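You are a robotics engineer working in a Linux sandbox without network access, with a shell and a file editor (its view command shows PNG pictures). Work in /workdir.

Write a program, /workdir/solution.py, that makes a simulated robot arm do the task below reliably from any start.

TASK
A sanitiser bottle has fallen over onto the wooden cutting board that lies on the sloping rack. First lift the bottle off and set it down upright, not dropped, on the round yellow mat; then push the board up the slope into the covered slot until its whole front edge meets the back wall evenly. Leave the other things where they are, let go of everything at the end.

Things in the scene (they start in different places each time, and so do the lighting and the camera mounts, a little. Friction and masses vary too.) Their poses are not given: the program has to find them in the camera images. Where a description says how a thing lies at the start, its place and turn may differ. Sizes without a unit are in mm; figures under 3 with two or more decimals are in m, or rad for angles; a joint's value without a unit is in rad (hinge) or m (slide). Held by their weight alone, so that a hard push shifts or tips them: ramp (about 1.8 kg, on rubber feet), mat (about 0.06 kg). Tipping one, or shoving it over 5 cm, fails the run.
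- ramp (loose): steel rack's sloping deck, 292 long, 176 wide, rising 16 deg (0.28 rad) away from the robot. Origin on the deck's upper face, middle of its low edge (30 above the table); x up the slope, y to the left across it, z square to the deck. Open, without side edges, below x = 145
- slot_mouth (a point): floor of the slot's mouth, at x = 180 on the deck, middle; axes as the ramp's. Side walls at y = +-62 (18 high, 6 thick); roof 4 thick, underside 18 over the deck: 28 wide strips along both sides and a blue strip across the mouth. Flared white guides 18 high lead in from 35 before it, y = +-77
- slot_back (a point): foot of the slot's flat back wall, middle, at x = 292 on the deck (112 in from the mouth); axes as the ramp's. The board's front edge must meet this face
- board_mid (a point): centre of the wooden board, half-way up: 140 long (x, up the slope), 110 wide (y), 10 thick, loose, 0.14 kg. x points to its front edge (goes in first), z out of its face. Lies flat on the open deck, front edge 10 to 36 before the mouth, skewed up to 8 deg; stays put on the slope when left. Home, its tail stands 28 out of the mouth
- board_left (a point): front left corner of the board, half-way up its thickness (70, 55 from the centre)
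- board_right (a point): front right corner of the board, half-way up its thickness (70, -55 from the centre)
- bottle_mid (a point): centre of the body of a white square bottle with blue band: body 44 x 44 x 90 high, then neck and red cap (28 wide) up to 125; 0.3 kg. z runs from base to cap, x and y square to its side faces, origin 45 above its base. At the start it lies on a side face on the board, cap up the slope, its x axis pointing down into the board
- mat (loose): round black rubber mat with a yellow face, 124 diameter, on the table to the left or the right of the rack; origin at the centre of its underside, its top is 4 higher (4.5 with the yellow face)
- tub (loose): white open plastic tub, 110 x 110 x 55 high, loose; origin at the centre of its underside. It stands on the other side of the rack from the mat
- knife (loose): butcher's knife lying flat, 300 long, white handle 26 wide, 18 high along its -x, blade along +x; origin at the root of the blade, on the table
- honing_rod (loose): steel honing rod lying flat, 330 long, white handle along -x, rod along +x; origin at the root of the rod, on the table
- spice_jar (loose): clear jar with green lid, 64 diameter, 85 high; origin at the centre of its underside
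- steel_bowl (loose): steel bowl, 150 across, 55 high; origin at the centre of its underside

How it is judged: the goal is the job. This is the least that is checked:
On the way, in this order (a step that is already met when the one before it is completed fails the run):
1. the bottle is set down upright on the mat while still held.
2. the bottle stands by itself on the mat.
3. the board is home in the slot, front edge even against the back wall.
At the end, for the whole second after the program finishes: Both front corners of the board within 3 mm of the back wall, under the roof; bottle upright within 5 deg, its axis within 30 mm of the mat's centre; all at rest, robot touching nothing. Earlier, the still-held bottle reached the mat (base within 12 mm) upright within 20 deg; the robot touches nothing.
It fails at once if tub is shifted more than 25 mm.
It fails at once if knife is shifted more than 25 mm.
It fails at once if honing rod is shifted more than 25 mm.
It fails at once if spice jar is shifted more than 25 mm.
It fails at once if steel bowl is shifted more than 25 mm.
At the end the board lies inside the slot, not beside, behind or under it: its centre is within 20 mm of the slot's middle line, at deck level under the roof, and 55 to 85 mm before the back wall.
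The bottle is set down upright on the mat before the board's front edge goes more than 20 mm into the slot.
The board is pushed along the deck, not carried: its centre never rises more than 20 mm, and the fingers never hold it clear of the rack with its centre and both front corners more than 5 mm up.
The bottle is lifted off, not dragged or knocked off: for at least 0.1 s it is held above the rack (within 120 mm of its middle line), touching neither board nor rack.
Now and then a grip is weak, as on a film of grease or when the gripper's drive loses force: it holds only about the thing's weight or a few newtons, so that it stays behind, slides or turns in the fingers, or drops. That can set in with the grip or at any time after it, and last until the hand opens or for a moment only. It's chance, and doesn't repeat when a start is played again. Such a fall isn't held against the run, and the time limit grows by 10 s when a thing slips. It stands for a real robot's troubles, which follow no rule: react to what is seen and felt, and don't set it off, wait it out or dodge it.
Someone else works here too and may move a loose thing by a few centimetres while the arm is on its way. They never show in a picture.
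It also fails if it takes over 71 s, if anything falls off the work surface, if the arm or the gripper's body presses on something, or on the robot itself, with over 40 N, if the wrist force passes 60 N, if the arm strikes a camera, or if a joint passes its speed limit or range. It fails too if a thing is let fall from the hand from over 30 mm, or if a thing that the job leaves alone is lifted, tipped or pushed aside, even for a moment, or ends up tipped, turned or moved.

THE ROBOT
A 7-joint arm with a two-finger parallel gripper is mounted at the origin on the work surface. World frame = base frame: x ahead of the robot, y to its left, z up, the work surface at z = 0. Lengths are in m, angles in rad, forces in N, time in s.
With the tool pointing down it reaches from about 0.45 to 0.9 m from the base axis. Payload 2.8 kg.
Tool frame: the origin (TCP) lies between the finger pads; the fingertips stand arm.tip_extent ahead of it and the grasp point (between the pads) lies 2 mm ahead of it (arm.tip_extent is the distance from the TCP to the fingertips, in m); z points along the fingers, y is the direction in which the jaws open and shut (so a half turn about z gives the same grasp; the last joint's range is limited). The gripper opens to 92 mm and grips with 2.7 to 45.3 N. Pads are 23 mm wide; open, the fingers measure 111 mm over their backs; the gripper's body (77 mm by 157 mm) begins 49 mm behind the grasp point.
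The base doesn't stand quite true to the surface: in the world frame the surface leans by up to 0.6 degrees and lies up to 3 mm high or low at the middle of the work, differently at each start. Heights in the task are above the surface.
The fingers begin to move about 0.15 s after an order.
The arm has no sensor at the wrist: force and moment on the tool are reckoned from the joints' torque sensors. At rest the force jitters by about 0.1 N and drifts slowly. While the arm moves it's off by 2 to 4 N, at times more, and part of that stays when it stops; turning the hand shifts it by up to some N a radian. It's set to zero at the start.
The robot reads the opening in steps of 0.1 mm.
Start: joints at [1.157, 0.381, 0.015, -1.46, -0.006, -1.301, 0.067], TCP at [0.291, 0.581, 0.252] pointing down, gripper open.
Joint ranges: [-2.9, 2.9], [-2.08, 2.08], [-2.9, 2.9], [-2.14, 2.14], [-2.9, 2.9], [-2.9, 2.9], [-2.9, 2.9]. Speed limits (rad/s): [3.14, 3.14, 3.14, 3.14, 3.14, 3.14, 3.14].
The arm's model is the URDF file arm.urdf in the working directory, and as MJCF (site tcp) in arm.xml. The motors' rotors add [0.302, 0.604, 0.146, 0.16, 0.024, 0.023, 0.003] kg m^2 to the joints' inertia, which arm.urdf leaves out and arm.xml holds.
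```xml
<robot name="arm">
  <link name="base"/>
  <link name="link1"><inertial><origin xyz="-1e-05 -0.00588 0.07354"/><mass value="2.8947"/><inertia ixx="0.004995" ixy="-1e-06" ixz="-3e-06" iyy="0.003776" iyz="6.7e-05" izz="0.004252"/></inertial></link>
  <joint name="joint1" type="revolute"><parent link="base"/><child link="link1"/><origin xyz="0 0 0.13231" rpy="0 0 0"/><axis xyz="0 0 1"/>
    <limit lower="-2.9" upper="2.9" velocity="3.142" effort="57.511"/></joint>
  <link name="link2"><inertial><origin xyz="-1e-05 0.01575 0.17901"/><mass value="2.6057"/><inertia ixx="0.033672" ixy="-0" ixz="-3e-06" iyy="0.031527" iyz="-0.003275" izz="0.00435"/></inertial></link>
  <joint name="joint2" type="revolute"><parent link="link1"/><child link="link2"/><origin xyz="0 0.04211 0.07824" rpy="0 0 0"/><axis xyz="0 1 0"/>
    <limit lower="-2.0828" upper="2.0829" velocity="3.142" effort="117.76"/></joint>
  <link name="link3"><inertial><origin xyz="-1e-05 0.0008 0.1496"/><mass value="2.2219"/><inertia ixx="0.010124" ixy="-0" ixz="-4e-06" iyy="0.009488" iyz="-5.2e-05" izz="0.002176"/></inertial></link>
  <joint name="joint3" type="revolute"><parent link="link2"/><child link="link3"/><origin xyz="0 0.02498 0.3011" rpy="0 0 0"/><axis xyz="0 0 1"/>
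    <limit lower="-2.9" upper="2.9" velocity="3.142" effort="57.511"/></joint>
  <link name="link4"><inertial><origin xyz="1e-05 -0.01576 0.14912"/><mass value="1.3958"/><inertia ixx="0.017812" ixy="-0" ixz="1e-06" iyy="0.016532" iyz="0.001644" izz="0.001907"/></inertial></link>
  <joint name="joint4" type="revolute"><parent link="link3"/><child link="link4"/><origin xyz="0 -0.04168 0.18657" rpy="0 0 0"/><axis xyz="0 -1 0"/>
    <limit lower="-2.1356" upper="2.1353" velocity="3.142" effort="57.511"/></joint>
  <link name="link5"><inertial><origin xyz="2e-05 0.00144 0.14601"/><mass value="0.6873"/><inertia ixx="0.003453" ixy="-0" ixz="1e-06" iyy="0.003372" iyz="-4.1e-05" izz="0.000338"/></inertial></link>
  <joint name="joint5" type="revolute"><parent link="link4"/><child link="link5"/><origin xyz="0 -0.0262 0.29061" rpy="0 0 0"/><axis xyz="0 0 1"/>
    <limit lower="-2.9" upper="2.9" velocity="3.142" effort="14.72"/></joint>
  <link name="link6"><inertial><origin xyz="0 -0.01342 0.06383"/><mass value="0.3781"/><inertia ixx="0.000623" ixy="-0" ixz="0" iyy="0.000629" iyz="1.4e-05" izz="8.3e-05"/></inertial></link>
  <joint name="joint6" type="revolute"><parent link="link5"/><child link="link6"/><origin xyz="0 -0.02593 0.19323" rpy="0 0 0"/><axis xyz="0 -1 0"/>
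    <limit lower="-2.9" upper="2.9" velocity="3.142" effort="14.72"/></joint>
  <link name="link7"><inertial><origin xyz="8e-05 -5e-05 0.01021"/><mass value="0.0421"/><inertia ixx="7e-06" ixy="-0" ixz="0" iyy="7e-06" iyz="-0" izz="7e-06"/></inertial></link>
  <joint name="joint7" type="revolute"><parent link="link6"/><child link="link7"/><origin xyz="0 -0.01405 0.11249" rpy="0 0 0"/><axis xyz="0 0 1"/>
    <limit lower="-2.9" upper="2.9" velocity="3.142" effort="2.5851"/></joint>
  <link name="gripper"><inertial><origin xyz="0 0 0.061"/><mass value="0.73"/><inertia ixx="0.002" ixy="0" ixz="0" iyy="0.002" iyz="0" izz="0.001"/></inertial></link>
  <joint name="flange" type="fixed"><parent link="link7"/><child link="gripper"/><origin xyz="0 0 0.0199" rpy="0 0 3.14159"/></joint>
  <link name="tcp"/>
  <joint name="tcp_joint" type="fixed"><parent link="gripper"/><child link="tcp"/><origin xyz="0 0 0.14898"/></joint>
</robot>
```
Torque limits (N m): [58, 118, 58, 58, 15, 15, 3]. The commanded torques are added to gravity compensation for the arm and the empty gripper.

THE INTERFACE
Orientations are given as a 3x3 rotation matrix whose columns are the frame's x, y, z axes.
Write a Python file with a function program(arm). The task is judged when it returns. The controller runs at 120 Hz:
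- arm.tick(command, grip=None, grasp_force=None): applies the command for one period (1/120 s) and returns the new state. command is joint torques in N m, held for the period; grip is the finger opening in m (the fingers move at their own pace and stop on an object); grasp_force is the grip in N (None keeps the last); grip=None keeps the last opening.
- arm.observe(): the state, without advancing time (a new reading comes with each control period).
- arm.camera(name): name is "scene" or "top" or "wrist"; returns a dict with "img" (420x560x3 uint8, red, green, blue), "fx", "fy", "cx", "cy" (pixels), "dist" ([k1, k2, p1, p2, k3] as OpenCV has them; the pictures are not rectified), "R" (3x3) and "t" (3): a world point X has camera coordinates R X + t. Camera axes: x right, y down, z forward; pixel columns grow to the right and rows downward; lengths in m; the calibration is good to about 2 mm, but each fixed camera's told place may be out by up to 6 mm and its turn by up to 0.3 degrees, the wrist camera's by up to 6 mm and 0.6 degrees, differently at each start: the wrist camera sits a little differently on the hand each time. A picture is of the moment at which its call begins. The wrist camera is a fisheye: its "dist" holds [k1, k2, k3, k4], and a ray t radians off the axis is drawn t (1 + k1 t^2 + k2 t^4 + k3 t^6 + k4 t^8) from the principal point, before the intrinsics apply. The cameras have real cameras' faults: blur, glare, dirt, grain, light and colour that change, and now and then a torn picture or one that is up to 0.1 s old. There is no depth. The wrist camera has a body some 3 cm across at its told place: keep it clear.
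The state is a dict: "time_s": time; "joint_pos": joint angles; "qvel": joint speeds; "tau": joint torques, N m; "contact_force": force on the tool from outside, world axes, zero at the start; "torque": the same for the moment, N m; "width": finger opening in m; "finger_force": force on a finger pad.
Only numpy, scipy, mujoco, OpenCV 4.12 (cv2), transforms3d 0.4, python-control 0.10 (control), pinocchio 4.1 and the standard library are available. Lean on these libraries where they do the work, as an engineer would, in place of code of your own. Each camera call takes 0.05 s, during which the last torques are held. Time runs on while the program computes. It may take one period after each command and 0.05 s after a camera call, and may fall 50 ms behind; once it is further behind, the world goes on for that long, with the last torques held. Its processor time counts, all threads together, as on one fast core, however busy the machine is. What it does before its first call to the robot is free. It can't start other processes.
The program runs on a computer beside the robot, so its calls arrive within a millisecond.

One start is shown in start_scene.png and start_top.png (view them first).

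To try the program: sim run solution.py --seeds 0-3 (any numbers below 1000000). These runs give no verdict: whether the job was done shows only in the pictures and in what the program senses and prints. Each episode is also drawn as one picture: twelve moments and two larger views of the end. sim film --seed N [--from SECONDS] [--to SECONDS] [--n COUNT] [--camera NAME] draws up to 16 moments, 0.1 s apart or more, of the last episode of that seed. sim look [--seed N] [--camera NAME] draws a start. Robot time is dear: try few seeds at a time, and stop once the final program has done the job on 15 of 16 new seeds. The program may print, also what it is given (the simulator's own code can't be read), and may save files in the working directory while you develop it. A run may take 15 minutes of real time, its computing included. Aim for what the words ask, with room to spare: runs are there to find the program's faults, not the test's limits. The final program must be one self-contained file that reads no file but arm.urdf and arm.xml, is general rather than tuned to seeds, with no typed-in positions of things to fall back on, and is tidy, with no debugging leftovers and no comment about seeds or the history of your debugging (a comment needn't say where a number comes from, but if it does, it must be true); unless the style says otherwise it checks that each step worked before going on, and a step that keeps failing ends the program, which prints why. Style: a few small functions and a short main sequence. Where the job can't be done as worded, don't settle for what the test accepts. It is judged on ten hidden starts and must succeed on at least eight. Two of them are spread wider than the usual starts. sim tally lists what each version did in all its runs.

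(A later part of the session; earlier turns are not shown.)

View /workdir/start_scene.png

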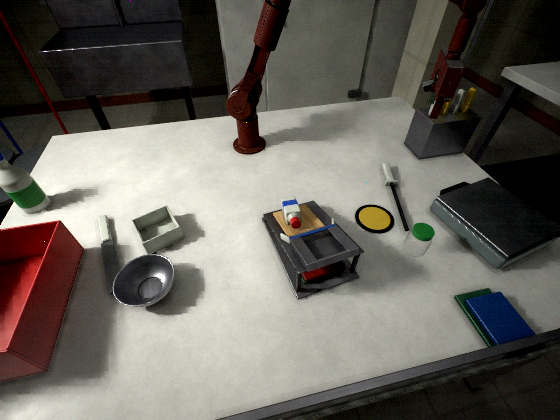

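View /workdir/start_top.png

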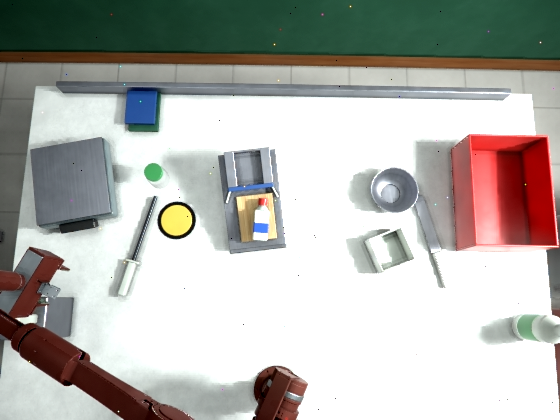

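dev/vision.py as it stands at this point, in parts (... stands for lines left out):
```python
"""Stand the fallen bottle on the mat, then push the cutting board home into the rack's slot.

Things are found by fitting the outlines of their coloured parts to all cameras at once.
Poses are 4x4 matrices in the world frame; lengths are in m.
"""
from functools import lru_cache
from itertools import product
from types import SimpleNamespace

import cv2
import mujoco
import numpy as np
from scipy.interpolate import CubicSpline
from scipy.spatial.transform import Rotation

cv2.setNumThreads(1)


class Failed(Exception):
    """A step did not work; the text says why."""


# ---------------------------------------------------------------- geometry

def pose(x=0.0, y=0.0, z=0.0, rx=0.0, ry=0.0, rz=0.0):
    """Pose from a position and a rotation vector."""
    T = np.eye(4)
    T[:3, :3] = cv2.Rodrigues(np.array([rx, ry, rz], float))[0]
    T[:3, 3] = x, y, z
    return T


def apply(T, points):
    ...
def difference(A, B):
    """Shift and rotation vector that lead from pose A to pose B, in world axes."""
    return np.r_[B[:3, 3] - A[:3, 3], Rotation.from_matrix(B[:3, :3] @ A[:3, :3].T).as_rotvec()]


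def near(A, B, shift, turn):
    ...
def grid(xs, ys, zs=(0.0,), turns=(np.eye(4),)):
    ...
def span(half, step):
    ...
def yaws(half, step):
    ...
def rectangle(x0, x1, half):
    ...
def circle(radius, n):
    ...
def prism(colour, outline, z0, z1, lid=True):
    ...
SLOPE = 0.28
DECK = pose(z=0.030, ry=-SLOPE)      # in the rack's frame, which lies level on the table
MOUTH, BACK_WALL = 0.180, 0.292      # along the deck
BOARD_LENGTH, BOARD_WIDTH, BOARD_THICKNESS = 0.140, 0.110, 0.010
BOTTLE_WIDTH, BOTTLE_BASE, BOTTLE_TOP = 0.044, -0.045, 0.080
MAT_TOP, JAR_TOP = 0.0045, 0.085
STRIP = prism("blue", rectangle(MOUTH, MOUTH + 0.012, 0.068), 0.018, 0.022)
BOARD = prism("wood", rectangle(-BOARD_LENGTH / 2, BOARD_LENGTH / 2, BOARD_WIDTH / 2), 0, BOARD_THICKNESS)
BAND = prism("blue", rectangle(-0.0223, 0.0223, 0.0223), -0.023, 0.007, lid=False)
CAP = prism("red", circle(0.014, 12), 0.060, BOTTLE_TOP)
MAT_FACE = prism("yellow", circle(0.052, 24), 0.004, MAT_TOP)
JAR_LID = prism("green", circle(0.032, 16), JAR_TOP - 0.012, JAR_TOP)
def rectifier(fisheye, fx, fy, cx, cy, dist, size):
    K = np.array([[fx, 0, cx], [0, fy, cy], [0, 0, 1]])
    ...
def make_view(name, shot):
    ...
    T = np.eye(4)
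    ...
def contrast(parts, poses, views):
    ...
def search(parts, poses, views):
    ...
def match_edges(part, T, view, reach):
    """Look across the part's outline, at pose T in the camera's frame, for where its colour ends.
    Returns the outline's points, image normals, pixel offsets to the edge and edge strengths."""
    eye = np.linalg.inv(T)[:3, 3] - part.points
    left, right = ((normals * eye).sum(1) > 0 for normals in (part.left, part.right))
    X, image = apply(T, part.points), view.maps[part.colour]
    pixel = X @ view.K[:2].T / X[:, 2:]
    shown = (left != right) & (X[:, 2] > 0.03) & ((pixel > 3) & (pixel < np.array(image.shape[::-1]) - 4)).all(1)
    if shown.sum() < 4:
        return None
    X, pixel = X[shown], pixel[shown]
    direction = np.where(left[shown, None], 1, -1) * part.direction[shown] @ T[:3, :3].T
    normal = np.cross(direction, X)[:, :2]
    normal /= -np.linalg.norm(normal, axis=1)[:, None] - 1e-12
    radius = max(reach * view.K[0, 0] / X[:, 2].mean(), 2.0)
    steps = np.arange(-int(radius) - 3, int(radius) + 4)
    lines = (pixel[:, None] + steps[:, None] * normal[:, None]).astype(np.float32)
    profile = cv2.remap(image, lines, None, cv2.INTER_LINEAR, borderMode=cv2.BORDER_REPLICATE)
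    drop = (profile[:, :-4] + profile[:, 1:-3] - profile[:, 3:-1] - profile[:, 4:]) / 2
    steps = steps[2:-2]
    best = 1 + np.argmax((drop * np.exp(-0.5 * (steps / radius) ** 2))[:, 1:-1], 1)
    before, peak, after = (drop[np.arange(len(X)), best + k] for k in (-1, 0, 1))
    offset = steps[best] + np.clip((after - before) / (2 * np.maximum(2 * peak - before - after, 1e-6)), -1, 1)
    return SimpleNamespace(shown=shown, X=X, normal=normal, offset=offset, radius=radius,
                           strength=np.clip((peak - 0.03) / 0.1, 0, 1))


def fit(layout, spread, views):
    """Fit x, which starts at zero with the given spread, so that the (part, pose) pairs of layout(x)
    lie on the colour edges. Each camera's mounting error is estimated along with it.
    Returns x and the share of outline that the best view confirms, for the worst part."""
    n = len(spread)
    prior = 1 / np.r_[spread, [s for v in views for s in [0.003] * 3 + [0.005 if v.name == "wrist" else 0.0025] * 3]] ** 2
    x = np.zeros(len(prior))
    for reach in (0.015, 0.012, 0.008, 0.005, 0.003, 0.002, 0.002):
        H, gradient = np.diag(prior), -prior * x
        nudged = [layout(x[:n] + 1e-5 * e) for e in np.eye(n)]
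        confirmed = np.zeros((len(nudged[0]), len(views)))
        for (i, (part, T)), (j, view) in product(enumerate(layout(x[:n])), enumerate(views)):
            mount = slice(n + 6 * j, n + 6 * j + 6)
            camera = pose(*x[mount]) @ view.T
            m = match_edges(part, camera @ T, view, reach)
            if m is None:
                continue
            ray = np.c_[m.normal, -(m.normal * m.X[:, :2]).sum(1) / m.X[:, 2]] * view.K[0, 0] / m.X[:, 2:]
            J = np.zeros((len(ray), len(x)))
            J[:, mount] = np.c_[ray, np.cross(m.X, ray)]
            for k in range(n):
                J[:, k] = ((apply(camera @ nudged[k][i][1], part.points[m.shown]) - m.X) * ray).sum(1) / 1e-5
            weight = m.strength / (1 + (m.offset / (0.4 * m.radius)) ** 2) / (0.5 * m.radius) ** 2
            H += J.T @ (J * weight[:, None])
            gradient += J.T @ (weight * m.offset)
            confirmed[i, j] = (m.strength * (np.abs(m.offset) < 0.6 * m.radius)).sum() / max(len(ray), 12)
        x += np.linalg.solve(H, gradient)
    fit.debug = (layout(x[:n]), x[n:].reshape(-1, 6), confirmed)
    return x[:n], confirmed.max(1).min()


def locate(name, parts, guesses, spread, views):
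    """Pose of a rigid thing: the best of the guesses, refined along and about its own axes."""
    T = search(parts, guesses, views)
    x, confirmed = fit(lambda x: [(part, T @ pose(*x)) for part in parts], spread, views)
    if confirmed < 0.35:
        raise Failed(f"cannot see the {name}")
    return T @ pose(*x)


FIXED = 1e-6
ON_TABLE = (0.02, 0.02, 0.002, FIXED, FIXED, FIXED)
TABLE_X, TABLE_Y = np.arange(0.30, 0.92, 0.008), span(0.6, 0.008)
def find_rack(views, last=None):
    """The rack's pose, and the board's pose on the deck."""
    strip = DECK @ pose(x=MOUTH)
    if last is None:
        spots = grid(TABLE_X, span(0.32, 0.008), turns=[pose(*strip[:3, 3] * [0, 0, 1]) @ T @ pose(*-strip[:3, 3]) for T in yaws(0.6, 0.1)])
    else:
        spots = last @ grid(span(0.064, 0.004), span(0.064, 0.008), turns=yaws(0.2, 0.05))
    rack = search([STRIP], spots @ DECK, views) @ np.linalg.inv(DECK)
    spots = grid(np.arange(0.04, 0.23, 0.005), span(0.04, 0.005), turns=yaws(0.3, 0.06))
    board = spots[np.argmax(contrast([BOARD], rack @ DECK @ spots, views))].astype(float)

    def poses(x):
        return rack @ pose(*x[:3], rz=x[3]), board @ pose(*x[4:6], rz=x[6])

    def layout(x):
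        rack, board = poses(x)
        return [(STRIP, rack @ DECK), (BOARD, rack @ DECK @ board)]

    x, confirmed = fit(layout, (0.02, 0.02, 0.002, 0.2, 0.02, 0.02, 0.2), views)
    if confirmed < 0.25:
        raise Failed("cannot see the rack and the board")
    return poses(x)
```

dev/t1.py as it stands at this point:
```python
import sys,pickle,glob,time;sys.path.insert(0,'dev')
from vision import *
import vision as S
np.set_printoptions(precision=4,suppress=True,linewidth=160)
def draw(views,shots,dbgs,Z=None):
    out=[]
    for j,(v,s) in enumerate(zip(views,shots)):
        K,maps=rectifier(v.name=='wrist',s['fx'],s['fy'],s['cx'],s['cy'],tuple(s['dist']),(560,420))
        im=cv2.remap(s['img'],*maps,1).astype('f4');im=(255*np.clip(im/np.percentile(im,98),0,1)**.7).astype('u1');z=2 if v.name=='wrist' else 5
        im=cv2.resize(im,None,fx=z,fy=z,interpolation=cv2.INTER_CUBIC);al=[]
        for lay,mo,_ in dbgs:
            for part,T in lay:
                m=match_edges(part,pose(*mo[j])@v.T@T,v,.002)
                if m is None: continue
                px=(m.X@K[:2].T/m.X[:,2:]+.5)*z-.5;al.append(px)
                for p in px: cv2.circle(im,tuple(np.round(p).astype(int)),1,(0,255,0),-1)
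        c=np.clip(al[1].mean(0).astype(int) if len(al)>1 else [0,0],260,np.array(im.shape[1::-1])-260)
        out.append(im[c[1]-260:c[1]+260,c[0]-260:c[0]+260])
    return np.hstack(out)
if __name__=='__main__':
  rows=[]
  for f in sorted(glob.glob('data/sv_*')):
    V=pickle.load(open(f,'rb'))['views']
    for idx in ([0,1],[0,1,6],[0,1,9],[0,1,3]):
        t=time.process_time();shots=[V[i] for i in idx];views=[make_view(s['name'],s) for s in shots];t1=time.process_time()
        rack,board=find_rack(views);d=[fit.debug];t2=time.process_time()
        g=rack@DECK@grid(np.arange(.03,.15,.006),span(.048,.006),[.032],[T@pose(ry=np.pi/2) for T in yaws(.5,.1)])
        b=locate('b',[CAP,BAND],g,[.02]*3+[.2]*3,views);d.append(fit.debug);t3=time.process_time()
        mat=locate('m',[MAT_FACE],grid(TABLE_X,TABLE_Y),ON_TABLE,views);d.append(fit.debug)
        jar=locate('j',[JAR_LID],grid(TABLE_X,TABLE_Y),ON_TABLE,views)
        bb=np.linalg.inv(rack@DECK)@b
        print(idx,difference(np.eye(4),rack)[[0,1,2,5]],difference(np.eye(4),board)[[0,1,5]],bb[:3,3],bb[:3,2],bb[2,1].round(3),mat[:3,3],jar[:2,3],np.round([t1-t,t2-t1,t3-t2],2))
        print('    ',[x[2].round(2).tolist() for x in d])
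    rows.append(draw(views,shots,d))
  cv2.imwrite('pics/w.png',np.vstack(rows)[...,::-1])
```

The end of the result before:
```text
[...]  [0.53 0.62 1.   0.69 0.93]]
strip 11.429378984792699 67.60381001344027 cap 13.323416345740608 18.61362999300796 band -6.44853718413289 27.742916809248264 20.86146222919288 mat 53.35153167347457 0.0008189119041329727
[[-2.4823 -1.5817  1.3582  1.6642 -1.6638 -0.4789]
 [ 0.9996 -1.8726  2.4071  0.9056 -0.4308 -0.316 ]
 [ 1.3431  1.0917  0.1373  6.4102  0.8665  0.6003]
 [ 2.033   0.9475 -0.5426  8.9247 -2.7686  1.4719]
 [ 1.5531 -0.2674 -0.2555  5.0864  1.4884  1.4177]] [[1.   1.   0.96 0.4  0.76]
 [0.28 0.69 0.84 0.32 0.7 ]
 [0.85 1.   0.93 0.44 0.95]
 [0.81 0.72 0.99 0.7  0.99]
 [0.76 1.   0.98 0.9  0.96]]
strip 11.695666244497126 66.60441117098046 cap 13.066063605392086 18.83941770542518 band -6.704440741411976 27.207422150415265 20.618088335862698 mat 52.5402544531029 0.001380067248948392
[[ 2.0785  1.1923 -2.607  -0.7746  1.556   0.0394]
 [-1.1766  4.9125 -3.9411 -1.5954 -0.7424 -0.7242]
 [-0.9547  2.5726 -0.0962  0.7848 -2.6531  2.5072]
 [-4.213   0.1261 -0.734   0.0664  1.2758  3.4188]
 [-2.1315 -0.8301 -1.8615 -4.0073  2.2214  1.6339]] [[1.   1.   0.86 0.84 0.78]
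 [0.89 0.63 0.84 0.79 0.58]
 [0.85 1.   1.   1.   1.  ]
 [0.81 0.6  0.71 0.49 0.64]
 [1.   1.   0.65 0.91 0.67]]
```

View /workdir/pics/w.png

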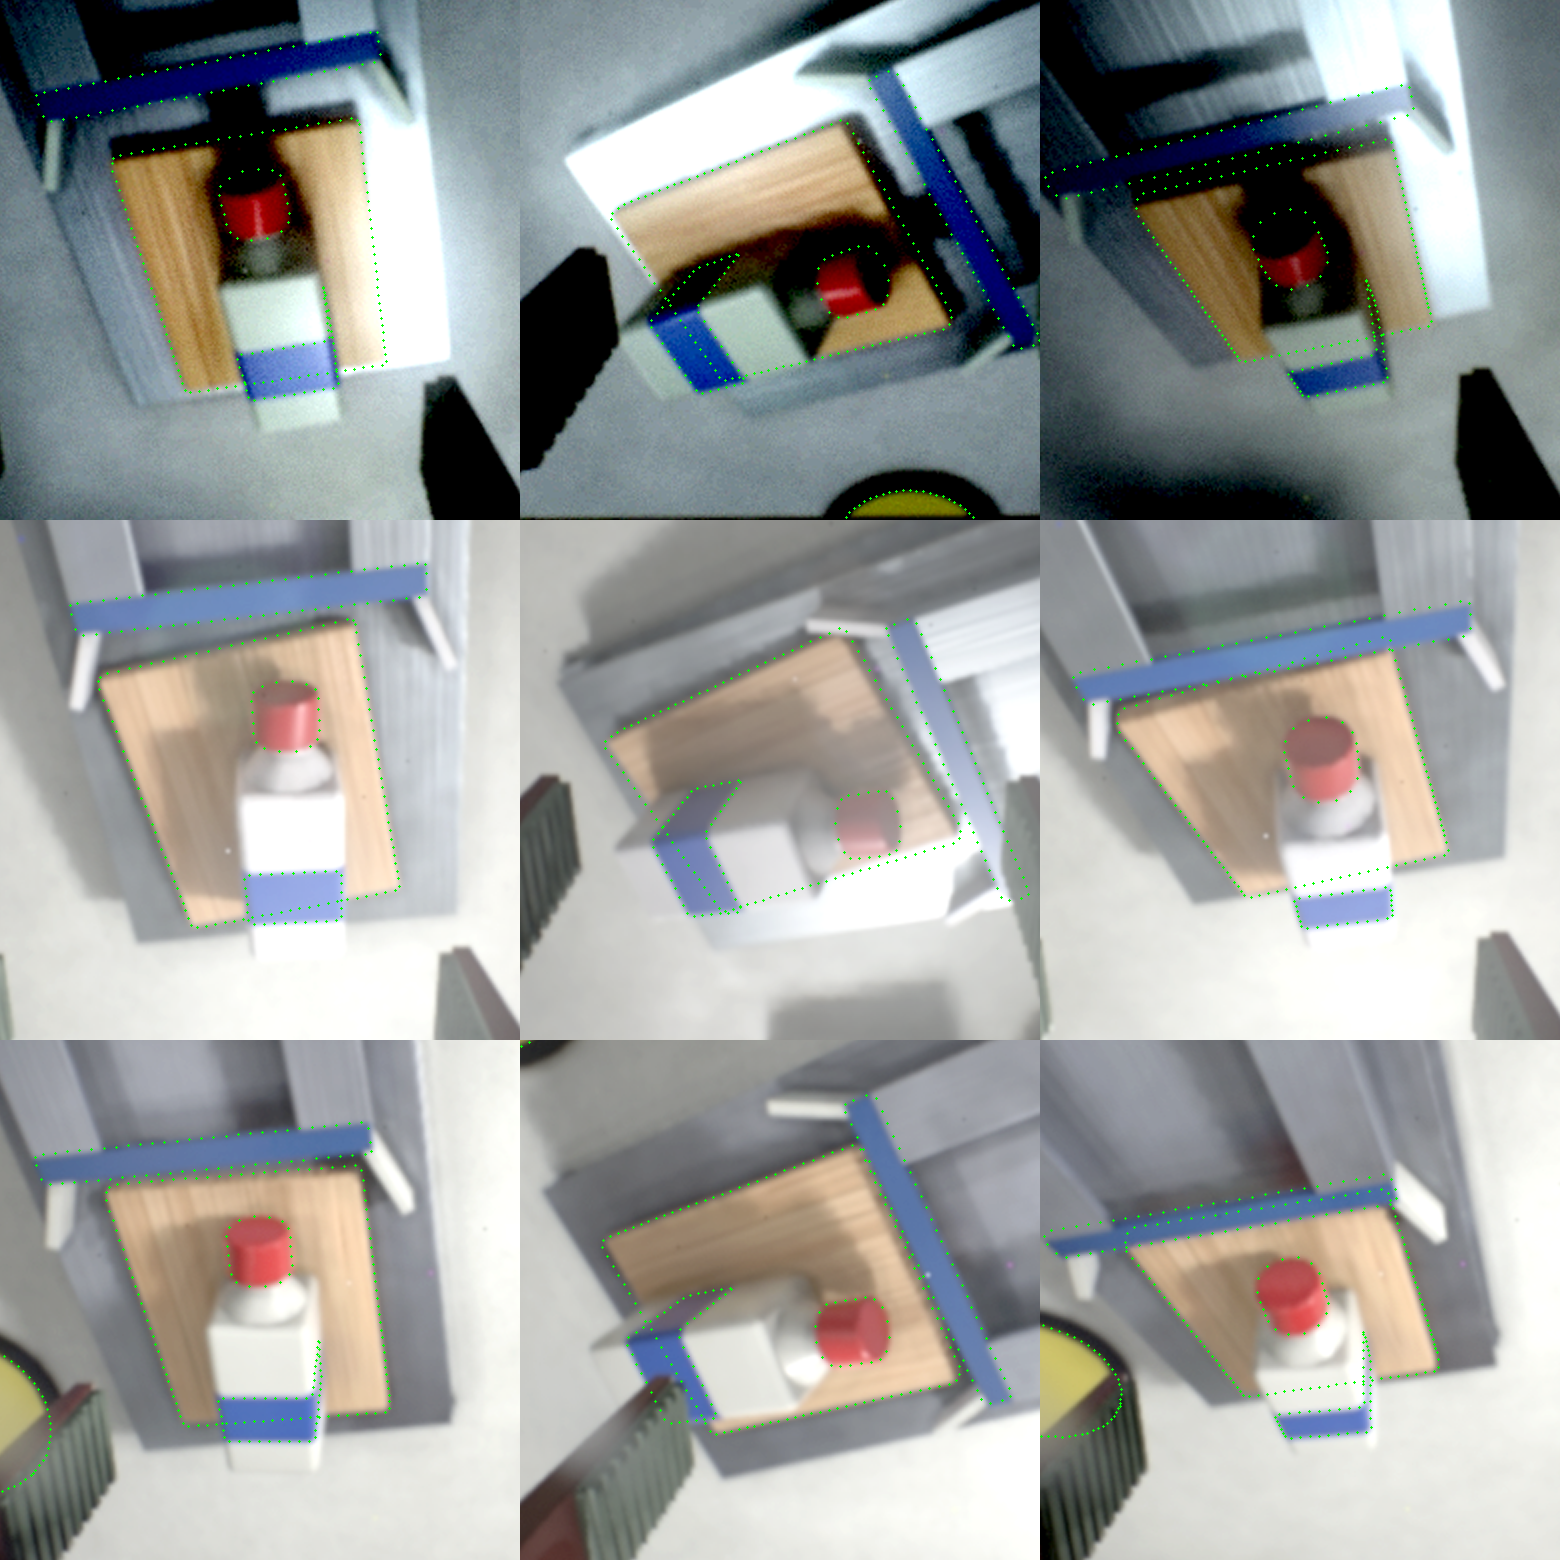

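```bash
cd /workdir; cat > solution.py <<'E'
"""Stand the fallen bottle on the mat, then push the cutting board home into the rack's slot.

Things are found by fitting the outlines of their coloured parts to all cameras at once; heights
and the back wall are found by touch. Poses are 4x4 matrices, lengths are in m, angles in rad.
"""
from functools import lru_cache
from itertools import product
from types import SimpleNamespace

import cv2
import mujoco
import numpy as np
from scipy.interpolate import CubicSpline
from scipy.spatial.transform import Rotation

cv2.setNumThreads(1)


class Failed(Exception):
    """A step did not work; the text says why."""


# ---------------------------------------------------------------- geometry

def pose(x=0.0, y=0.0, z=0.0, rx=0.0, ry=0.0, rz=0.0):
    """Pose from a position and a rotation vector."""
    T = np.eye(4)
    T[:3, :3] = cv2.Rodrigues(np.array([rx, ry, rz], float))[0]
    T[:3, 3] = x, y, z
    return T


def apply(T, points):
    return points @ T[:3, :3].T + T[:3, 3]


def heading(T):
    return np.arctan2(T[1, 0], T[0, 0])


def difference(A, B):
    """Shift and rotation vector that lead from pose A to pose B, in world axes."""
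    return np.r_[B[:3, 3] - A[:3, 3], Rotation.from_matrix(B[:3, :3] @ A[:3, :3].T).as_rotvec()]


def near(A, B, shift, turn):
    d = difference(A, B)
    return np.linalg.norm(d[:3]) < shift and np.linalg.norm(d[3:]) < turn


def span(half, step):
    return np.arange(-half, half + step / 2, step)


def grid(xs, ys, zs):
    return np.stack(np.meshgrid(xs, ys, zs), -1).reshape(-1, 3)


def rectangle(x0, x1, half):
    return np.array([[x0, -half], [x1, -half], [x1, half], [x0, half]])


def circle(radius, n):
    a = np.arange(n) * 2 * np.pi / n
    return radius * np.c_[np.cos(a), np.sin(a)]


def prism(colour, outline, z0, z1, lid=True):
    """A coloured part. edges: rows of (point, direction, normal of the face on the left, on the
    right) along its edges. probes: pairs of points just inside and just outside it."""
    low, high = (np.c_[outline, np.full(len(outline), z)] for z in (z0, z1))
    up = np.array([0, 0, 1.0])
    along = np.roll(low, -1, 0) - low
    side = np.cross(along, up) / np.linalg.norm(along, axis=1)[:, None]
    edges, probes = [], []
    for i, n in enumerate(side):
        for start, edge, left, right in ((low[i], along[i], n, 0 * n), (high[i], along[i], lid * up, n),
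                                         (low[i], high[i] - low[i], side[i - 1], n)):
            count = round(np.linalg.norm(edge) / 0.005)
            edges += [(start + edge * (k + 0.5) / count, edge, left, right) for k in range(count)]
        for share in (0.1, 0.5, 0.9) if len(outline) == 4 else (0.5,):
            rim = (low[i] + high[i]) / 2 + share * along[i]
            probes.append((rim - 0.005 * n, rim + 0.009 * n))
    return SimpleNamespace(colour=colour, edges=np.array(edges), probes=np.array(probes))


def cropped(part, x_max):
    return SimpleNamespace(colour=part.colour, edges=part.edges[part.edges[:, 0, 0] < x_max],
                           probes=part.probes[part.probes[:, 0, 0] < x_max])


SLOPE = 0.28
DECK = pose(z=0.030, ry=-SLOPE)                # in the rack's frame, which lies level on the table
GUIDES, MOUTH, BACK_WALL = 0.145, 0.180, 0.292  # along the deck
BOARD_HALF_LENGTH, BOARD_HALF_WIDTH, BOARD_THICKNESS = 0.070, 0.055, 0.010
BOTTLE_WIDTH, BOTTLE_BASE, CAP_CENTRE = 0.044, -0.045, 0.070
MAT_TOP, JAR_TOP, ROOF_TOP = 0.0045, 0.085, 0.022

STRIP = prism("blue", rectangle(MOUTH, MOUTH + 0.012, 0.068), 0.018, ROOF_TOP)
BOARD = prism("wood", rectangle(-BOARD_HALF_LENGTH, BOARD_HALF_LENGTH, BOARD_HALF_WIDTH), 0, BOARD_THICKNESS)
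BOTTLE = (prism("red", circle(0.014, 12), CAP_CENTRE - 0.01, CAP_CENTRE + 0.01),
          prism("blue", rectangle(-0.022, 0.022, 0.022), -0.022, 0.008, lid=False))
MAT = (prism("yellow", circle(0.052, 20), 0.004, MAT_TOP),)
JAR = (prism("green", circle(0.032, 12), JAR_TOP - 0.012, JAR_TOP),)
BOTTLE_POINTS = np.r_[grid(span(0.022, 0.044), span(0.022, 0.044), span(0.045, 0.09)), BOTTLE[0].edges[:, 0]]


# ---------------------------------------------------------------- vision

FIXED = 1e-6
TABLE = np.arange(0.30, 0.92, 0.008), span(0.6, 0.008)


@lru_cache
def rectifier(fisheye, fx, fy, cx, cy, dist, size):
    K = np.array([[fx, 0, cx], [0, fy, cy], [0, 0, 1]])
    lens = cv2.fisheye if fisheye else cv2
    return K, lens.initUndistortRectifyMap(K, np.array(dist), np.eye(3), K, size, cv2.CV_16SC2)


def make_view(name, shot):
    """A picture as a pinhole view, white-balanced, with a map of each colour's strength."""
    K, maps = rectifier(name == "wrist", shot["fx"], shot["fy"], shot["cx"], shot["cy"],
                        tuple(shot["dist"]), shot["img"].shape[1::-1])
    sample = shot["img"][100:-20:8, 60:-60:8].reshape(-1, 3) + 1.0
    bright = sample[sample.mean(1) >= np.median(sample.mean(1))]
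    tint = np.median(bright / bright.mean(1)[:, None], 0)
    channels = cv2.split(cv2.remap(shot["img"], *maps, cv2.INTER_LINEAR, borderMode=cv2.BORDER_REPLICATE))
    r, g, b = (cv2.GaussianBlur(c * np.float32(1 / t), (0, 0), 1.2 if name == "wrist" else 0.6)
               for c, t in zip(channels, tint))
    value = np.maximum(np.maximum(r, g), b) + np.float32(0.2 * np.median(bright) + 1)
    colours = {"blue": lambda: b - (r + g) / 2, "red": lambda: np.minimum(r - 2 * g + b, r - b),
               "wood": lambda: np.minimum(r - b, 4 * (g - b)), "yellow": lambda: np.minimum(r, g) - b,
               "green": lambda: g - np.maximum(r, b)}
    T = np.eye(4)
    T[:3, :3], T[:3, 3] = shot["R"], shot["t"]
    return SimpleNamespace(name=name, K=K, T=T,
                           map=lru_cache(lambda colour: np.maximum(colours[colour]() / value, 0)))


def contrast(part, frame, spots, turn, views):
    """How much more of the part's colour lies inside it than around it, at each spot."""
    score = np.zeros(len(spots))
    for view in views:
        P = view.K @ (view.T @ frame)[:3]
        at = (np.einsum("ij,nj->in", P[:, :3], spots) + P[:, 3:]).astype(np.float32)
        around = (apply(turn, part.probes.reshape(-1, 3)) @ P[:, :3].T).T.astype(np.float32)
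        for first in range(0, len(spots), 400):
            u, v, w = at[:, first:first + 400, None] + around[:, None]
            w = np.maximum(w, 1e-3)
            value = cv2.remap(view.map(part.colour), u / w, v / w, cv2.INTER_NEAREST)
            score[first:first + 400] += np.maximum((value[:, ::2] - value[:, 1::2]).mean(1), 0)
    return score


def search(parts, frame, spots, turns, views):
    """The pose frame @ spot @ turn that shows the parts best. Many spots are first thinned out
    by the first part alone."""
    if len(spots) > 1000:
        spots = spots[np.argsort(contrast(parts[0], frame, spots, turns[len(turns) // 2], views))[-250:]]
    scores = np.array([np.prod([contrast(p, frame, spots, turn, views) for p in parts], 0) for turn in turns])
    i, j = np.unravel_index(scores.argmax(), scores.shape)
    return frame @ pose(*spots[j]) @ turns[i]


def match_edges(part, T, view, reach):
    """Look across the part's outline, at pose T in the camera's frame, for where its colour ends."""
    points, direction, left, right = part.edges.swapaxes(0, 1)
    eye = np.linalg.inv(T)[:3, 3] - points
    left, right = (left * eye).sum(1) > 0, (right * eye).sum(1) > 0
    X, image = apply(T, points), view.map(part.colour)
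    pixel = X @ view.K[:2].T / X[:, 2:]
    shown = (left != right) & (X[:, 2] > 0.03) & ((pixel > 3) & (pixel < np.array(image.shape[::-1]) - 4)).all(1)
    if shown.sum() < 4:
        return None
    X, pixel = X[shown], pixel[shown]
    normal = np.cross(X, np.where(left[shown, None], 1, -1) * direction[shown] @ T[:3, :3].T)[:, :2]
    normal /= np.linalg.norm(normal, axis=1)[:, None] + 1e-12
    radius = max(reach * view.K[0, 0] / X[:, 2].mean(), 2.0)
    steps = np.arange(-int(radius) - 3, int(radius) + 4)
    lines = (pixel[:, None] + steps[:, None] * normal[:, None]).astype(np.float32)
    profile = cv2.remap(image, lines, None, cv2.INTER_LINEAR, borderMode=cv2.BORDER_REPLICATE)
    drop = (profile[:, :-4] + profile[:, 1:-3] - profile[:, 3:-1] - profile[:, 4:]) / 2
    steps = steps[2:-2]
    best = 1 + np.argmax((drop * np.exp(-0.5 * (steps / radius) ** 2))[:, 1:-1], 1)
    before, peak, after = (drop[np.arange(len(X)), best + k] for k in (-1, 0, 1))
    offset = steps[best] + np.clip((after - before) / (2 * np.maximum(2 * peak - before - after, 1e-6)), -1, 1)
    return SimpleNamespace(points=points[shown], X=X, normal=normal, offset=offset, radius=radius,
                           strength=np.clip((peak - 0.03) / 0.1, 0, 1))


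def fit(name, layout, spread, views):
    """Fit x, which starts at zero with the given spread, so that the (part, pose) pairs of layout(x)
    lie on the colour edges. Each camera's mounting error is estimated along with it."""
    n = len(spread)
    mounts = [[0.003] * 3 + [0.005 if view.name == "wrist" else 0.0025] * 3 for view in views]
    prior = 1 / np.r_[spread, np.ravel(mounts)] ** 2
    x = np.zeros(len(prior))
    for reach in (0.015, 0.012, 0.008, 0.005, 0.003, 0.003):
        H, gradient = np.diag(prior), -prior * x
        nudged = [layout(x[:n] + 1e-5 * e) for e in np.eye(n)]
        confirmed = np.zeros((len(nudged[0]), len(views)))
        for (i, (part, T)), (j, view) in product(enumerate(layout(x[:n])), enumerate(views)):
            mount = slice(n + 6 * j, n + 6 * j + 6)
            camera = pose(*x[mount]) @ view.T
            m = match_edges(part, camera @ T, view, reach)
            if m is None:
                continue
            ray = np.c_[m.normal, -(m.normal * m.X[:, :2]).sum(1) / m.X[:, 2]] * view.K[0, 0] / m.X[:, 2:]
            J = np.zeros((len(ray), len(x)))
            J[:, mount] = np.c_[ray, np.cross(m.X, ray)]
            for k in range(n):
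                J[:, k] = ((apply(camera @ nudged[k][i][1], m.points) - m.X) * ray).sum(1) / 1e-5
            agree = m.strength / (1 + (m.offset / (0.4 * m.radius)) ** 2)
            weight = agree * agree.mean() / (0.4 * m.radius) ** 2
            # Blur swells or shrinks a whole outline by about a pixel: discount offsets common to all of it.
            W = np.diag(weight) - np.outer(weight, weight) / (weight.sum() + 1)
            H += J.T @ W @ J
            gradient += J.T @ (W @ m.offset)
            confirmed[i, j] = (m.strength * (np.abs(m.offset) < 0.6 * m.radius)).sum() / max(len(ray), 12)
        x += np.linalg.solve(H, gradient)
    fit.debug = (layout(x[:n]), x[n:].reshape(-1, 6), confirmed)
    if confirmed.max(1).min() < 0.3:
        raise Failed(f"cannot see the {name}")
    return x[:n]


def refine(name, parts, guess, spread, views, axes=np.eye(4)):
    """Pose of a rigid thing. spread: how far the guess may be out along and about the given axes."""
    centre = axes.copy()
    centre[:3, 3] = guess[:3, 3]
    local = np.linalg.inv(centre) @ guess
    return centre @ pose(*fit(name, lambda x: [(p, centre @ pose(*x) @ local) for p in parts], spread, views)) @ local


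def around(T, half=0.064):
    """The whole table, or the part of it near a pose, as x and y values."""
    return TABLE if T is None else (T[0, 3] + span(half, 0.006), T[1, 3] + span(half, 0.006))


def find_round(views, name, parts, last=None):
    guess = search(parts, np.eye(4), grid(*around(last), 0.0), [np.eye(4)], views)
    return refine(name, parts, guess, (0.02, 0.02, 0.002, FIXED, FIXED, FIXED), views)


def find_rack(views, last=None):
    """The rack's pose, and the board's pose on the deck."""
    mouth = DECK @ pose(x=MOUTH)
    spots = grid(*around(None if last is None else last @ mouth), mouth[2, 3])
    turns = [pose(rz=a, ) @ pose(ry=-SLOPE) @ pose(x=-MOUTH) for a in span(0.54, 0.06)]
    deck = search([STRIP], np.eye(4), spots, turns, views)
    tail = search([cropped(BOARD, -0.05)], deck, grid(np.arange(-0.03, 0.165, 0.004), span(0.04, 0.005), 0.0),
                  [pose(rz=a) @ pose(x=BOARD_HALF_LENGTH) for a in span(0.3, 0.06)], views)
    rack0, board0 = deck @ np.linalg.inv(DECK), np.linalg.inv(deck) @ tail
    uncovered = cropped(BOARD, MOUTH - 0.012 - board0[0, 3])

    def poses(x):
        return rack0 @ pose(*x[:3], rz=x[3]), board0 @ pose(*x[4:6], rz=x[6])

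    def layout(x):
        rack, board = poses(x)
        return [(STRIP, rack @ DECK), (uncovered, rack @ DECK @ board)]

    return poses(fit("rack and the board", layout, (0.02, 0.02, 0.002, 0.2, 0.02, 0.02, 0.2), views))


def find_bottle(views, last=None):
    """The bottle, lying, leaning or standing."""
    cap = None if last is None else last @ pose(z=CAP_CENTRE)
    spots = grid(*around(cap), np.arange(0.02, 0.13, 0.019))
    turns = [pose(rz=a) @ pose(ry=np.pi / 2 - rise) @ pose(z=-CAP_CENTRE)
             for rise, a in product((-0.3, 0, SLOPE, 0.7, np.pi / 2), np.radians(np.arange(0, 360, 15)))]
    guess = search(BOTTLE, np.eye(4), spots, turns, views)
    return refine("bottle", BOTTLE, guess, (0.02, 0.02, 0.02, 0.2, 0.2, 0.1), views, axes=guess)


def find_bottle_shifted(views, last):
    """The bottle, if it has at most been shifted and turned on what it rests on."""
    spots = last[:3, 3] + grid(span(0.06, 0.006), span(0.06, 0.006), 0.0)
    level = pose(*-last[:3, 3]) @ last
    guess = search(BOTTLE, np.eye(4), spots, [pose(rz=a) @ level for a in span(0.36, 0.12)], views)
    return refine("bottle", BOTTLE, guess, (0.02, 0.02, 0.002, 0.01, 0.01, 0.2), views)


def find_bottle_held(views, tool, last):
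    """The bottle in the tool's frame: between the jaws it can only slide and pivot."""
    flat = last.copy()
    flat[1, 3] = 0
    guess = search(BOTTLE, tool, grid(span(0.04, 0.005), 0.0, span(0.04, 0.005)),
                   [pose(ry=a) @ flat for a in span(0.72, 0.12)], views)
    spread = (0.02, 0.0005, 0.02, FIXED, 0.2, FIXED)
    return np.linalg.inv(tool) @ refine("bottle in the hand", BOTTLE, guess, spread, views, axes=tool)


# ---------------------------------------------------------------- arm

DT = 1 / 120
OPEN, GRIP_FORCE, BOTTLE_WEIGHT = 0.092, 40.0, 2.9
DOWN = pose(rx=np.pi)                                            # tool pointing down, its camera towards +x
COULOMB = np.array([1.15, 3.5, 1.28, 1.95, 0.41, 0.29, 0.05])    # joint friction, as measured on the arm
VISCOUS = np.array([1.5, 2.2, 1.2, 1.15, 0.6, 0.65, 0.235])
WRIST_BOOST = np.array([0, 0, 0, 0, 0.02, 0.02, 0.003])          # added inertia that stiffens the light joints
KP, KD = 700.0, 32.0

MODEL = mujoco.MjModel.from_xml_path("arm.xml")
MODEL.opt.gravity[:] = 0                                         # the robot compensates its own weight
DATA = mujoco.MjData(MODEL)
LIMIT = MODEL.jnt_range[:, 1] - 0.08


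def forward(q):
    """Tool pose and Jacobian."""
    DATA.qpos[:] = q
    mujoco.mj_kinematics(MODEL, DATA)
    mujoco.mj_comPos(MODEL, DATA)
    T, J = np.eye(4), np.zeros((6, 7))
    T[:3, :3], T[:3, 3] = DATA.site_xmat[0].reshape(3, 3), DATA.site_xpos[0]
    mujoco.mj_jacSite(MODEL, DATA, J[:3], J[3:], 0)
    return T, J


def inverse(T, q=None):
    """Joint angles for a tool pose, near q or else elbow up; None if it is out of reach."""
    if q is None:
        wrist = (T @ pose(z=-0.28))[:3, 3]
        bearing = np.arctan2(wrist[1], wrist[0])
        twist = Rotation.from_matrix((T @ DOWN)[:3, :3]).as_quat()
        spin = (bearing - 2 * np.arctan2(twist[2], twist[3]) + np.pi) % (2 * np.pi) - np.pi
        q = np.array([bearing, 0.5, 0, -1.8, 0, -0.85, spin])
    for _ in range(40):
        q = np.clip(q, -LIMIT, LIMIT)
        here, J = forward(q)
        error = difference(here, T)
        if np.abs(error).max() < 2e-5:
            return q
        freedom = np.where(np.abs(q) < LIMIT, 1, 0.01) * [1, 1, 0.05, 1, 1, 1, 1]
        step = freedom * (J.T @ np.linalg.solve(J * freedom @ J.T + 1e-6 * np.eye(6), error))
        q = q + step * min(1, 0.4 / np.abs(step).max())
    return None


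def line(A, B):
    """Poses from just after A to B, about a centimetre apart."""
    d = difference(A, B)
    count = 2 + int(np.linalg.norm(d[:3]) / 0.012 + np.linalg.norm(d[3:]) / 0.1)
    level = pose(*-A[:3, 3]) @ A
    return [pose(*A[:3, 3] + s * d[:3], *s * d[3:]) @ level for s in np.linspace(0, 1, count)[1:]]


class Robot:
    """Joint impedance control along planned paths. held: the bottle's pose in the tool's frame."""

    def __init__(self, arm):
        self.arm, self.state = arm, arm.observe()
        self.home = self.q = np.array(self.state["joint_pos"])
        self.force, self.opening, self.held = np.zeros(3), OPEN, None

    @property
    def tool(self):
        return forward(self.state["joint_pos"])[0]

    @property
    def target(self):
        return forward(self.q)[0]

    @property
    def holding(self):
        return self.held is not None and self.state["width"] > 0.015

    def tick(self, v=np.zeros(7), a=np.zeros(7), servo=True):
        """One period. Without servo only the load is carried and friction holds the joints."""
        q = self.state["joint_pos"]
        torque = forward(q)[1][2] * BOTTLE_WEIGHT * self.holding
        if servo:
            correction = KP * (self.q - q) + KD * (v - self.state["qvel"])
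            DATA.qvel[:], DATA.qacc[:] = v, a + correction
            mujoco.mj_inverse(MODEL, DATA)
            friction = 0.9 * COULOMB * np.tanh((v + 3 * (self.q - q)) / 0.01) + VISCOUS * v
            torque = torque + DATA.qfrc_inverse + WRIST_BOOST * correction + friction
        self.state = self.arm.tick(torque, self.opening, GRIP_FORCE)
        self.force += 0.2 * (self.state["contact_force"] - self.force)

    def wait(self, seconds):
        for _ in range(round(seconds / DT)):
            self.tick()
        self.tick(servo=False)

    def follow(self, path, speed, stop=None):
        """Run through joint positions at up to the given tool speed. True if stop() ended it early."""
        path = np.array([self.q, *path])
        places = np.array([forward(q)[0][:3, 3] for q in path])
        cost = np.maximum(np.linalg.norm(np.diff(places, axis=0), axis=1) / speed,
                          np.abs(np.diff(path, axis=0)).max(1) / 1.4) + 1e-4
        ramp = 0.15 + 0.9 * speed
        duration = max(cost.sum(), ramp) + ramp
        t = np.arange(0, duration, DT)
        pace = 1 - np.cos(np.pi * np.minimum(np.minimum(t, duration - t) / ramp, 1))
        qs = CubicSpline(np.r_[0, np.cumsum(cost)] / cost.sum(), path)(np.cumsum(pace) / pace.sum())
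        vs = np.gradient(qs, DT, axis=0)
        start = self.force.copy()
        for self.q, v, a in zip(qs, vs, np.gradient(vs, DT, axis=0)):
            self.tick(v, a)
            if np.linalg.norm(self.force - start) > 28:
                self.q = np.array(self.state["joint_pos"])
                self.wait(0.2)
                raise Failed("the hand ran into something")
            if stop and stop():
                self.wait(0.05)
                return True
        self.wait(0.05)
        return False

    def move(self, *targets, speed=0.2, stop=None):
        """Move the tool along straight lines."""
        path, here = [self.q], self.target
        for target in targets:
            for here in line(here, target):
                path.append(inverse(here, path[-1]))
                if path[-1] is None:
                    raise Failed("the way is out of reach")
        return self.follow(path[1:], speed, stop)

    def feel(self, *targets, speed, force, lag):
        """Move slowly until the tool meets a force or lags behind. True if it did."""
        way = difference(self.target, targets[-1])[:3]
        way /= np.linalg.norm(way)
        felt = []

        def touched():
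            felt.append(-self.force @ way)
            behind = (self.target - self.tool)[:3, 3] @ way
            return behind > lag or (len(felt) > 36 and felt[-1] - np.median(felt[18:][-150:]) > force)

        return self.move(*targets, speed=speed, stop=touched)

    def grip(self, opening):
        self.opening = opening
        self.wait(0.3)
        for _ in range(20):
            width = self.state["width"]
            self.wait(0.06)
            if abs(self.state["width"] - width) < 3e-4:
                break

    def see(self, find):
        """Give find() a view from each camera; pictures can be torn, so it gets three tries."""
        for tries_left in (2, 1, 0):
            self.wait(0.1)
            shots = {name: self.arm.camera(name) for name in ("top", "scene", "wrist")}
            try:
                return find([make_view(*shot) for shot in shots.items()])
            except Failed:
                if not tries_left:
                    raise
            finally:
                self.state = self.arm.observe()


# ---------------------------------------------------------------- keeping clear

TRAVEL_HEIGHT, LOOK_HEIGHT = 0.17, 0.22
BODY_POINTS = np.r_[grid(span(0.0385, 0.0385), span(0.0785, 0.026), [-0.047, -0.08, -0.12]),
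                    grid(span(0.04, 0.04), span(0.04, 0.04), [-0.16, -0.2, -0.24, -0.3]),
                    grid([0.07, 0.104], [-0.004, 0.036], [-0.11, -0.15])]            # the last: the camera
FINGER_POINTS = grid(span(0.011, 0.022), [-0.056, -0.046, 0.046, 0.056], [-0.02, 0.014])


def clearance(scene, points, margin=0.0):
    """Least height of the points over the table, the rack and the jar, these widened by margin."""
    x, y, z = apply(np.linalg.inv(scene.rack), points).T
    deck = DECK[2, 3] + x * np.tan(SLOPE) + np.where(x + margin > GUIDES * np.cos(SLOPE), ROOF_TOP, BOARD_THICKNESS)
    floor = np.where((x > -margin) & (x < BACK_WALL + margin) & (np.abs(y) < 0.088 + margin), deck, 0)
    by_jar = np.linalg.norm(points[:, :2] - scene.jar[:2, 3], axis=1) < 0.032 + 2 * margin
    return (z - np.maximum(floor, by_jar * JAR_TOP)).min()


def choose(scene, poses, approach):
    """The first tool pose that leaves the hand clear and can be reached, as can its approach pose."""
    for T in poses:
        if (all(clearance(scene, apply(P, BODY_POINTS), 0.015) > 0.012 and clearance(scene, apply(P, FINGER_POINTS)) > -0.003
                for P in (T, approach(T))) and inverse(T) is not None and inverse(approach(T)) is not None):
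            return T
    raise Failed("no clear way for the hand")


def inward(scene, T):
    """Distance of the wrist from the free ground between the robot and the rack."""
    return np.linalg.norm((T @ pose(z=-0.28))[:2, 3] - scene.rack[:2, 3] / 2)


def raised(T, height):
    return pose(z=max(0.0, height - T[2, 3])) @ T


def travel(robot, goal):
    """Go to a tool pose, over the top of the things on the table."""
    above = raised(goal, TRAVEL_HEIGHT)
    if robot.target[2, 3] < TRAVEL_HEIGHT - 0.015:
        robot.move(raised(robot.target, TRAVEL_HEIGHT))
    q = inverse(above)
    if q is None:
        raise Failed("the place is out of reach")
    path = []
    for between in np.linspace(robot.q, q, 12)[1:]:
        path.append(inverse(raised(forward(between)[0], TRAVEL_HEIGHT - 0.015), between))
        if path[-1] is None:
            raise Failed("the way is out of reach")
    robot.follow(path, speed=0.3 if robot.holding else 0.5)
    if above[2, 3] > goal[2, 3]:
        robot.move(goal)


def look_at(robot, T, yaw):
    """Put the wrist camera over a pose."""
    x, y = T[:2, 3] * max(1, 0.46 / np.linalg.norm(T[:2, 3]))
    travel(robot, pose(x, y, LOOK_HEIGHT, rz=yaw) @ DOWN)


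# ---------------------------------------------------------------- the bottle

def backed_off(T):
    return T @ pose(z=-0.07)


def grasps(scene, bottle):
    """Tool poses across the bottle's body, best first. A hand that leans towards the cap is still
    well above the table when the bottle stands upright."""
    for lean in (0.6, 0.45, 0.3, 0.1):
        hold = pose(x=-0.005, z=0.008, ry=lean - np.pi / 2) @ DOWN
        sides = [bottle @ pose(rz=k * np.pi / 2) @ hold for k in range(4)]
        yield from sorted((T for T in sides if T[2, 2] < -0.2), key=lambda T: T[2, 2] + inward(scene, T))


def sight_bottle(robot, scene):
    """Find the bottle wherever it is, then from close by."""
    try:
        bottle = robot.see(find_bottle)
    except Failed:
        travel(robot, forward(robot.home)[0])
        bottle = robot.see(find_bottle)
    look_at(robot, bottle, np.arctan2(bottle[1, 3], bottle[0, 3]))
    scene.rack, bottle = robot.see(lambda views: (find_rack(views, scene.rack)[0], find_bottle(views, bottle)))
    return bottle


def check_hold(robot):
    """Update where the bottle sits in the hand; True if it has stayed in place."""
    if not robot.holding:
        raise Failed("the bottle slipped out of the hand")
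    before = robot.held
    robot.held = robot.see(lambda views: find_bottle_held(views, robot.tool, before))
    return near(before, robot.held, 0.006, 0.12)


def pick_up(robot, scene):
    bottle = sight_bottle(robot, scene)
    grasp = choose(scene, grasps(scene, bottle), backed_off)
    travel(robot, backed_off(grasp))
    if not near(bottle, robot.see(lambda views: find_bottle_shifted(views, bottle)), 0.012, 0.15):
        raise Failed("the bottle has moved")
    if robot.feel(grasp, speed=0.07, force=9, lag=0.008):
        raise Failed("the fingers met something on the way to the bottle")
    robot.grip(0.0)
    if abs(robot.state["width"] - BOTTLE_WIDTH) > 0.006:
        raise Failed("the fingers did not close on the bottle's body")
    robot.held = np.linalg.inv(grasp) @ bottle
    check_hold(robot)
    robot.move(pose(z=0.025) @ grasp, speed=0.06)
    if not check_hold(robot):
        raise Failed("the bottle slides in the grip")


def bring_over_mat(robot, scene):
    """Hold the bottle upright just above the middle of the mat."""
    for arrived in range(5):
        hover = scene.mat @ pose(z=MAT_TOP - BOTTLE_BASE + 0.022)
        bottle = robot.tool @ robot.held
        if np.linalg.norm(difference(bottle, hover)[:3]) < 0.008 and bottle[2, 2] > np.cos(0.06):
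            return
        tools = [hover @ pose(z=-0.022, rz=a) @ np.linalg.inv(robot.held) for a in span(np.pi, np.pi / 18)]
        tools.sort(key=lambda T: np.linalg.norm(difference(robot.tool, T)[3:]) if arrived else inward(scene, T))
        goal = pose(z=0.022) @ choose(scene, tools, backed_off)
        if near(robot.tool, goal, 0.03, 0.5):
            robot.move(goal, speed=0.1)
        else:
            travel(robot, goal)
        check_hold(robot)
        scene.mat = robot.see(lambda views: find_round(views, "mat", MAT, scene.mat))
    raise Failed("the bottle will not stay upright over the mat")


def let_go(robot, scene):
    """Lower whatever is held until it rests, open the hand and back away."""
    if robot.holding:
        depth = max(0.0, clearance(scene, apply(robot.tool @ robot.held, BOTTLE_POINTS))) + 0.016
        robot.feel(pose(z=-depth) @ robot.target, speed=0.025, force=4.5, lag=0.005)
    robot.held = None
    if robot.opening < OPEN:
        robot.q = np.array(robot.state["joint_pos"])
        robot.grip(OPEN)
    if robot.tool[2, 3] < TRAVEL_HEIGHT - 0.015:
        robot.move(backed_off(robot.target), speed=0.15)


def stand_bottle(robot, scene):
    try:
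        pick_up(robot, scene)
        bring_over_mat(robot, scene)
    finally:
        let_go(robot, scene)
    scene.mat, bottle = robot.see(lambda views: (find_round(views, "mat", MAT, scene.mat), find_bottle(views, scene.mat)))
    if bottle[2, 2] < np.cos(0.3) or np.linalg.norm(difference(bottle, scene.mat)[:2]) > 0.022:
        raise Failed("the bottle does not stand in the middle of the mat")


# ---------------------------------------------------------------- the board

PUSH_OPENING, PUSH_HEIGHT = 0.072, 0.0035
FINGER_EDGE = pose(x=0.010, z=0.014)           # leading edge of the fingertips, in the tool's frame


def pusher(edge):
    """Tool pose that puts the fingertips' leading edge at a pose on the deck. The hand stands square
    to the deck, or leans up the slope as far as the elbow's range makes it."""
    for lean in np.arange(0, 0.8, 0.01):
        T = edge @ pose(ry=lean) @ DOWN @ np.linalg.inv(FINGER_EDGE)
        if np.linalg.norm((T @ pose(z=-0.281))[:3, 3] - [0, 0, 0.21]) > 0.505:
            return T
    raise Failed("the board is too close to the robot")


def wall_gap(board):
    """Distance from the back wall of the board's front corner that is further from it."""
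    return BACK_WALL - apply(board, grid(BOARD_HALF_LENGTH, [-BOARD_HALF_WIDTH, BOARD_HALF_WIDTH], 0.0))[:, 0].min()


def sight_board(robot, scene, along):
    look_at(robot, scene.rack @ DECK @ pose(x=along), heading(scene.rack))
    scene.rack, scene.board = robot.see(lambda views: find_rack(views, scene.rack))


def touch_deck(robot, scene):
    """The deck's pose, its height corrected by touching the top of the board."""
    deck = scene.rack @ DECK
    spot = deck @ scene.board @ pose(x=min(0.0, MOUTH - 0.018 - scene.board[0, 3]), z=BOARD_THICKNESS)
    above = pusher(spot @ pose(z=0.018))
    robot.move(above)
    if not robot.feel(pose(*-0.03 * deck[:3, 2]) @ above, speed=0.02, force=3.5, lag=0.003):
        raise Failed("did not feel the board")
    error = (np.linalg.inv(spot) @ robot.tool @ FINGER_EDGE)[2, 3]
    if abs(error) > 0.008:
        raise Failed("the board is not where it was seen")
    robot.move(above, speed=0.1)
    return deck @ pose(z=error)


def push(robot, scene, deck):
    """Push on the tail with both fingers, which keeps the board square to the hand, and steer it
    onto the slot's middle line on the way to the back wall."""
    tail = scene.board @ pose(x=-BOARD_HALF_LENGTH, z=PUSH_HEIGHT)
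    start = pusher(deck @ tail @ pose(x=-0.018))
    robot.move(pose(*0.025 * deck[:3, 2]) @ start, speed=0.15)
    if robot.feel(start, speed=0.04, force=5, lag=0.004):
        raise Failed("the fingers met something behind the board")
    x0, y0, home = tail[0, 3], tail[1, 3], BACK_WALL - 2 * BOARD_HALF_LENGTH
    steering = max(0.01, min(0.06, home - x0))
    way = []
    for x in np.arange(x0, home + 0.03, 0.01):
        left = max(0.0, 1 - (x - x0) / steering)
        way.append(pusher(deck @ pose(x, left * y0, PUSH_HEIGHT, rz=left * heading(tail))))
    robot.feel(*way, speed=0.03, force=7, lag=0.012)
    robot.wait(0.3)


def push_board_home(robot, scene):
    robot.opening = PUSH_OPENING
    sight_board(robot, scene, scene.board[0, 3] + 0.01)
    try:
        push(robot, scene, touch_deck(robot, scene))
    finally:
        back = pose(*-0.015 * (scene.rack @ DECK)[:3, 0]) @ robot.tool
        robot.move(back, pose(z=0.03) @ back, speed=0.1)
    sight_board(robot, scene, MOUTH - 0.02)
    if wall_gap(scene.board) > 0.002:
        raise Failed(f"a corner of the board is {1000 * wall_gap(scene.board):.1f} mm short of the back wall")


# ---------------------------------------------------------------- the job

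def survey(robot, scene):
    scene.rack, scene.board = robot.see(find_rack)
    scene.mat, scene.jar = robot.see(lambda views: (find_round(views, "mat", MAT), find_round(views, "jar", JAR)))


def program(arm):
    robot, scene = Robot(arm), SimpleNamespace()
    for step in (survey, stand_bottle, push_board_home):
        for _ in range(4):
            try:
                step(robot, scene)
                break
            except Failed as why:
                print(f"{step.__name__}: {why}")
        else:
            print(f"Stopping: {step.__name__} keeps failing.")
            return
    print("The bottle stands on the mat and the board is home.")
E
sed -i 's/from vision import \*/from solution import */; s/import vision as S/import solution as S/; s/sys.path.insert(0,.dev.)/sys.path.insert(0,"\/workdir")/' dev/t1.py
python - <<'E'
import re
s=open('/workdir/dev/t1.py').read()
s=s[:s.index("if __name__")]+'''if __name__=='__main__':
  rows=[]
  for f in sorted(glob.glob('data/sv_*')):
    V=pickle.load(open(f,'rb'))['views'];rack=b=None
    for idx in ([0,1,2],[4,5,3],[7,8,6],[10,11,9]):
        t=time.process_time();shots=[V[i] for i in idx];views=[make_view(s['name'],s) for s in shots];t1=time.process_time()
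        rack,board=find_rack(views,rack);d=[fit.debug];t2=time.process_time()
        b=find_bottle(views,b);d.append(fit.debug);t3=time.process_time()
        mat=find_round(views,'m',MAT);d.append(fit.debug)
        jar=find_round(views,'j',JAR);t4=time.process_time()
        bb=np.linalg.inv(rack@DECK)@b
        print(idx,difference(np.eye(4),rack)[[0,1,2,5]],difference(np.eye(4),board)[[0,1,5]],bb[:3,3],bb[:3,2],bb[2,1].round(3),mat[:3,3],jar[:2,3],np.round([t1-t,t2-t1,t3-t2,t4-t3],2))
        print('    ',[x[2].round(2).tolist() for x in d], difference(b,find_bottle_shifted(views,b)))
'''
open('/workdir/dev/t1.py','w').write(s)
E
unset OPENBLAS_NUM_THREADS; python dev/t1.py
```

```text
Traceback (most recent call last):
  File "/workdir/dev/t1.py", line 26, in <module>
    rack,board=find_rack(views,rack);d=[fit.debug];t2=time.process_time()
               ~~~~~~~~~^^^^^^^^^^^^
  File "/workdir/solution.py", line 264, in find_rack
    return poses(fit("rack and the board", layout, (0.02, 0.02, 0.002, 0.2, 0.02, 0.02, 0.2), views))
                 ~~~^^^^^^^^^^^^^^^^^^^^^^^^^^^^^^^^^^^^^^^^^^^^^^^^^^^^^^^^^^^^^^^^^^^^^^^^^^^^^^^^
  File "/workdir/solution.py", line 224, in fit
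    raise Failed(f"cannot see the {name}")
solution.Failed: cannot see the rack and the board
```

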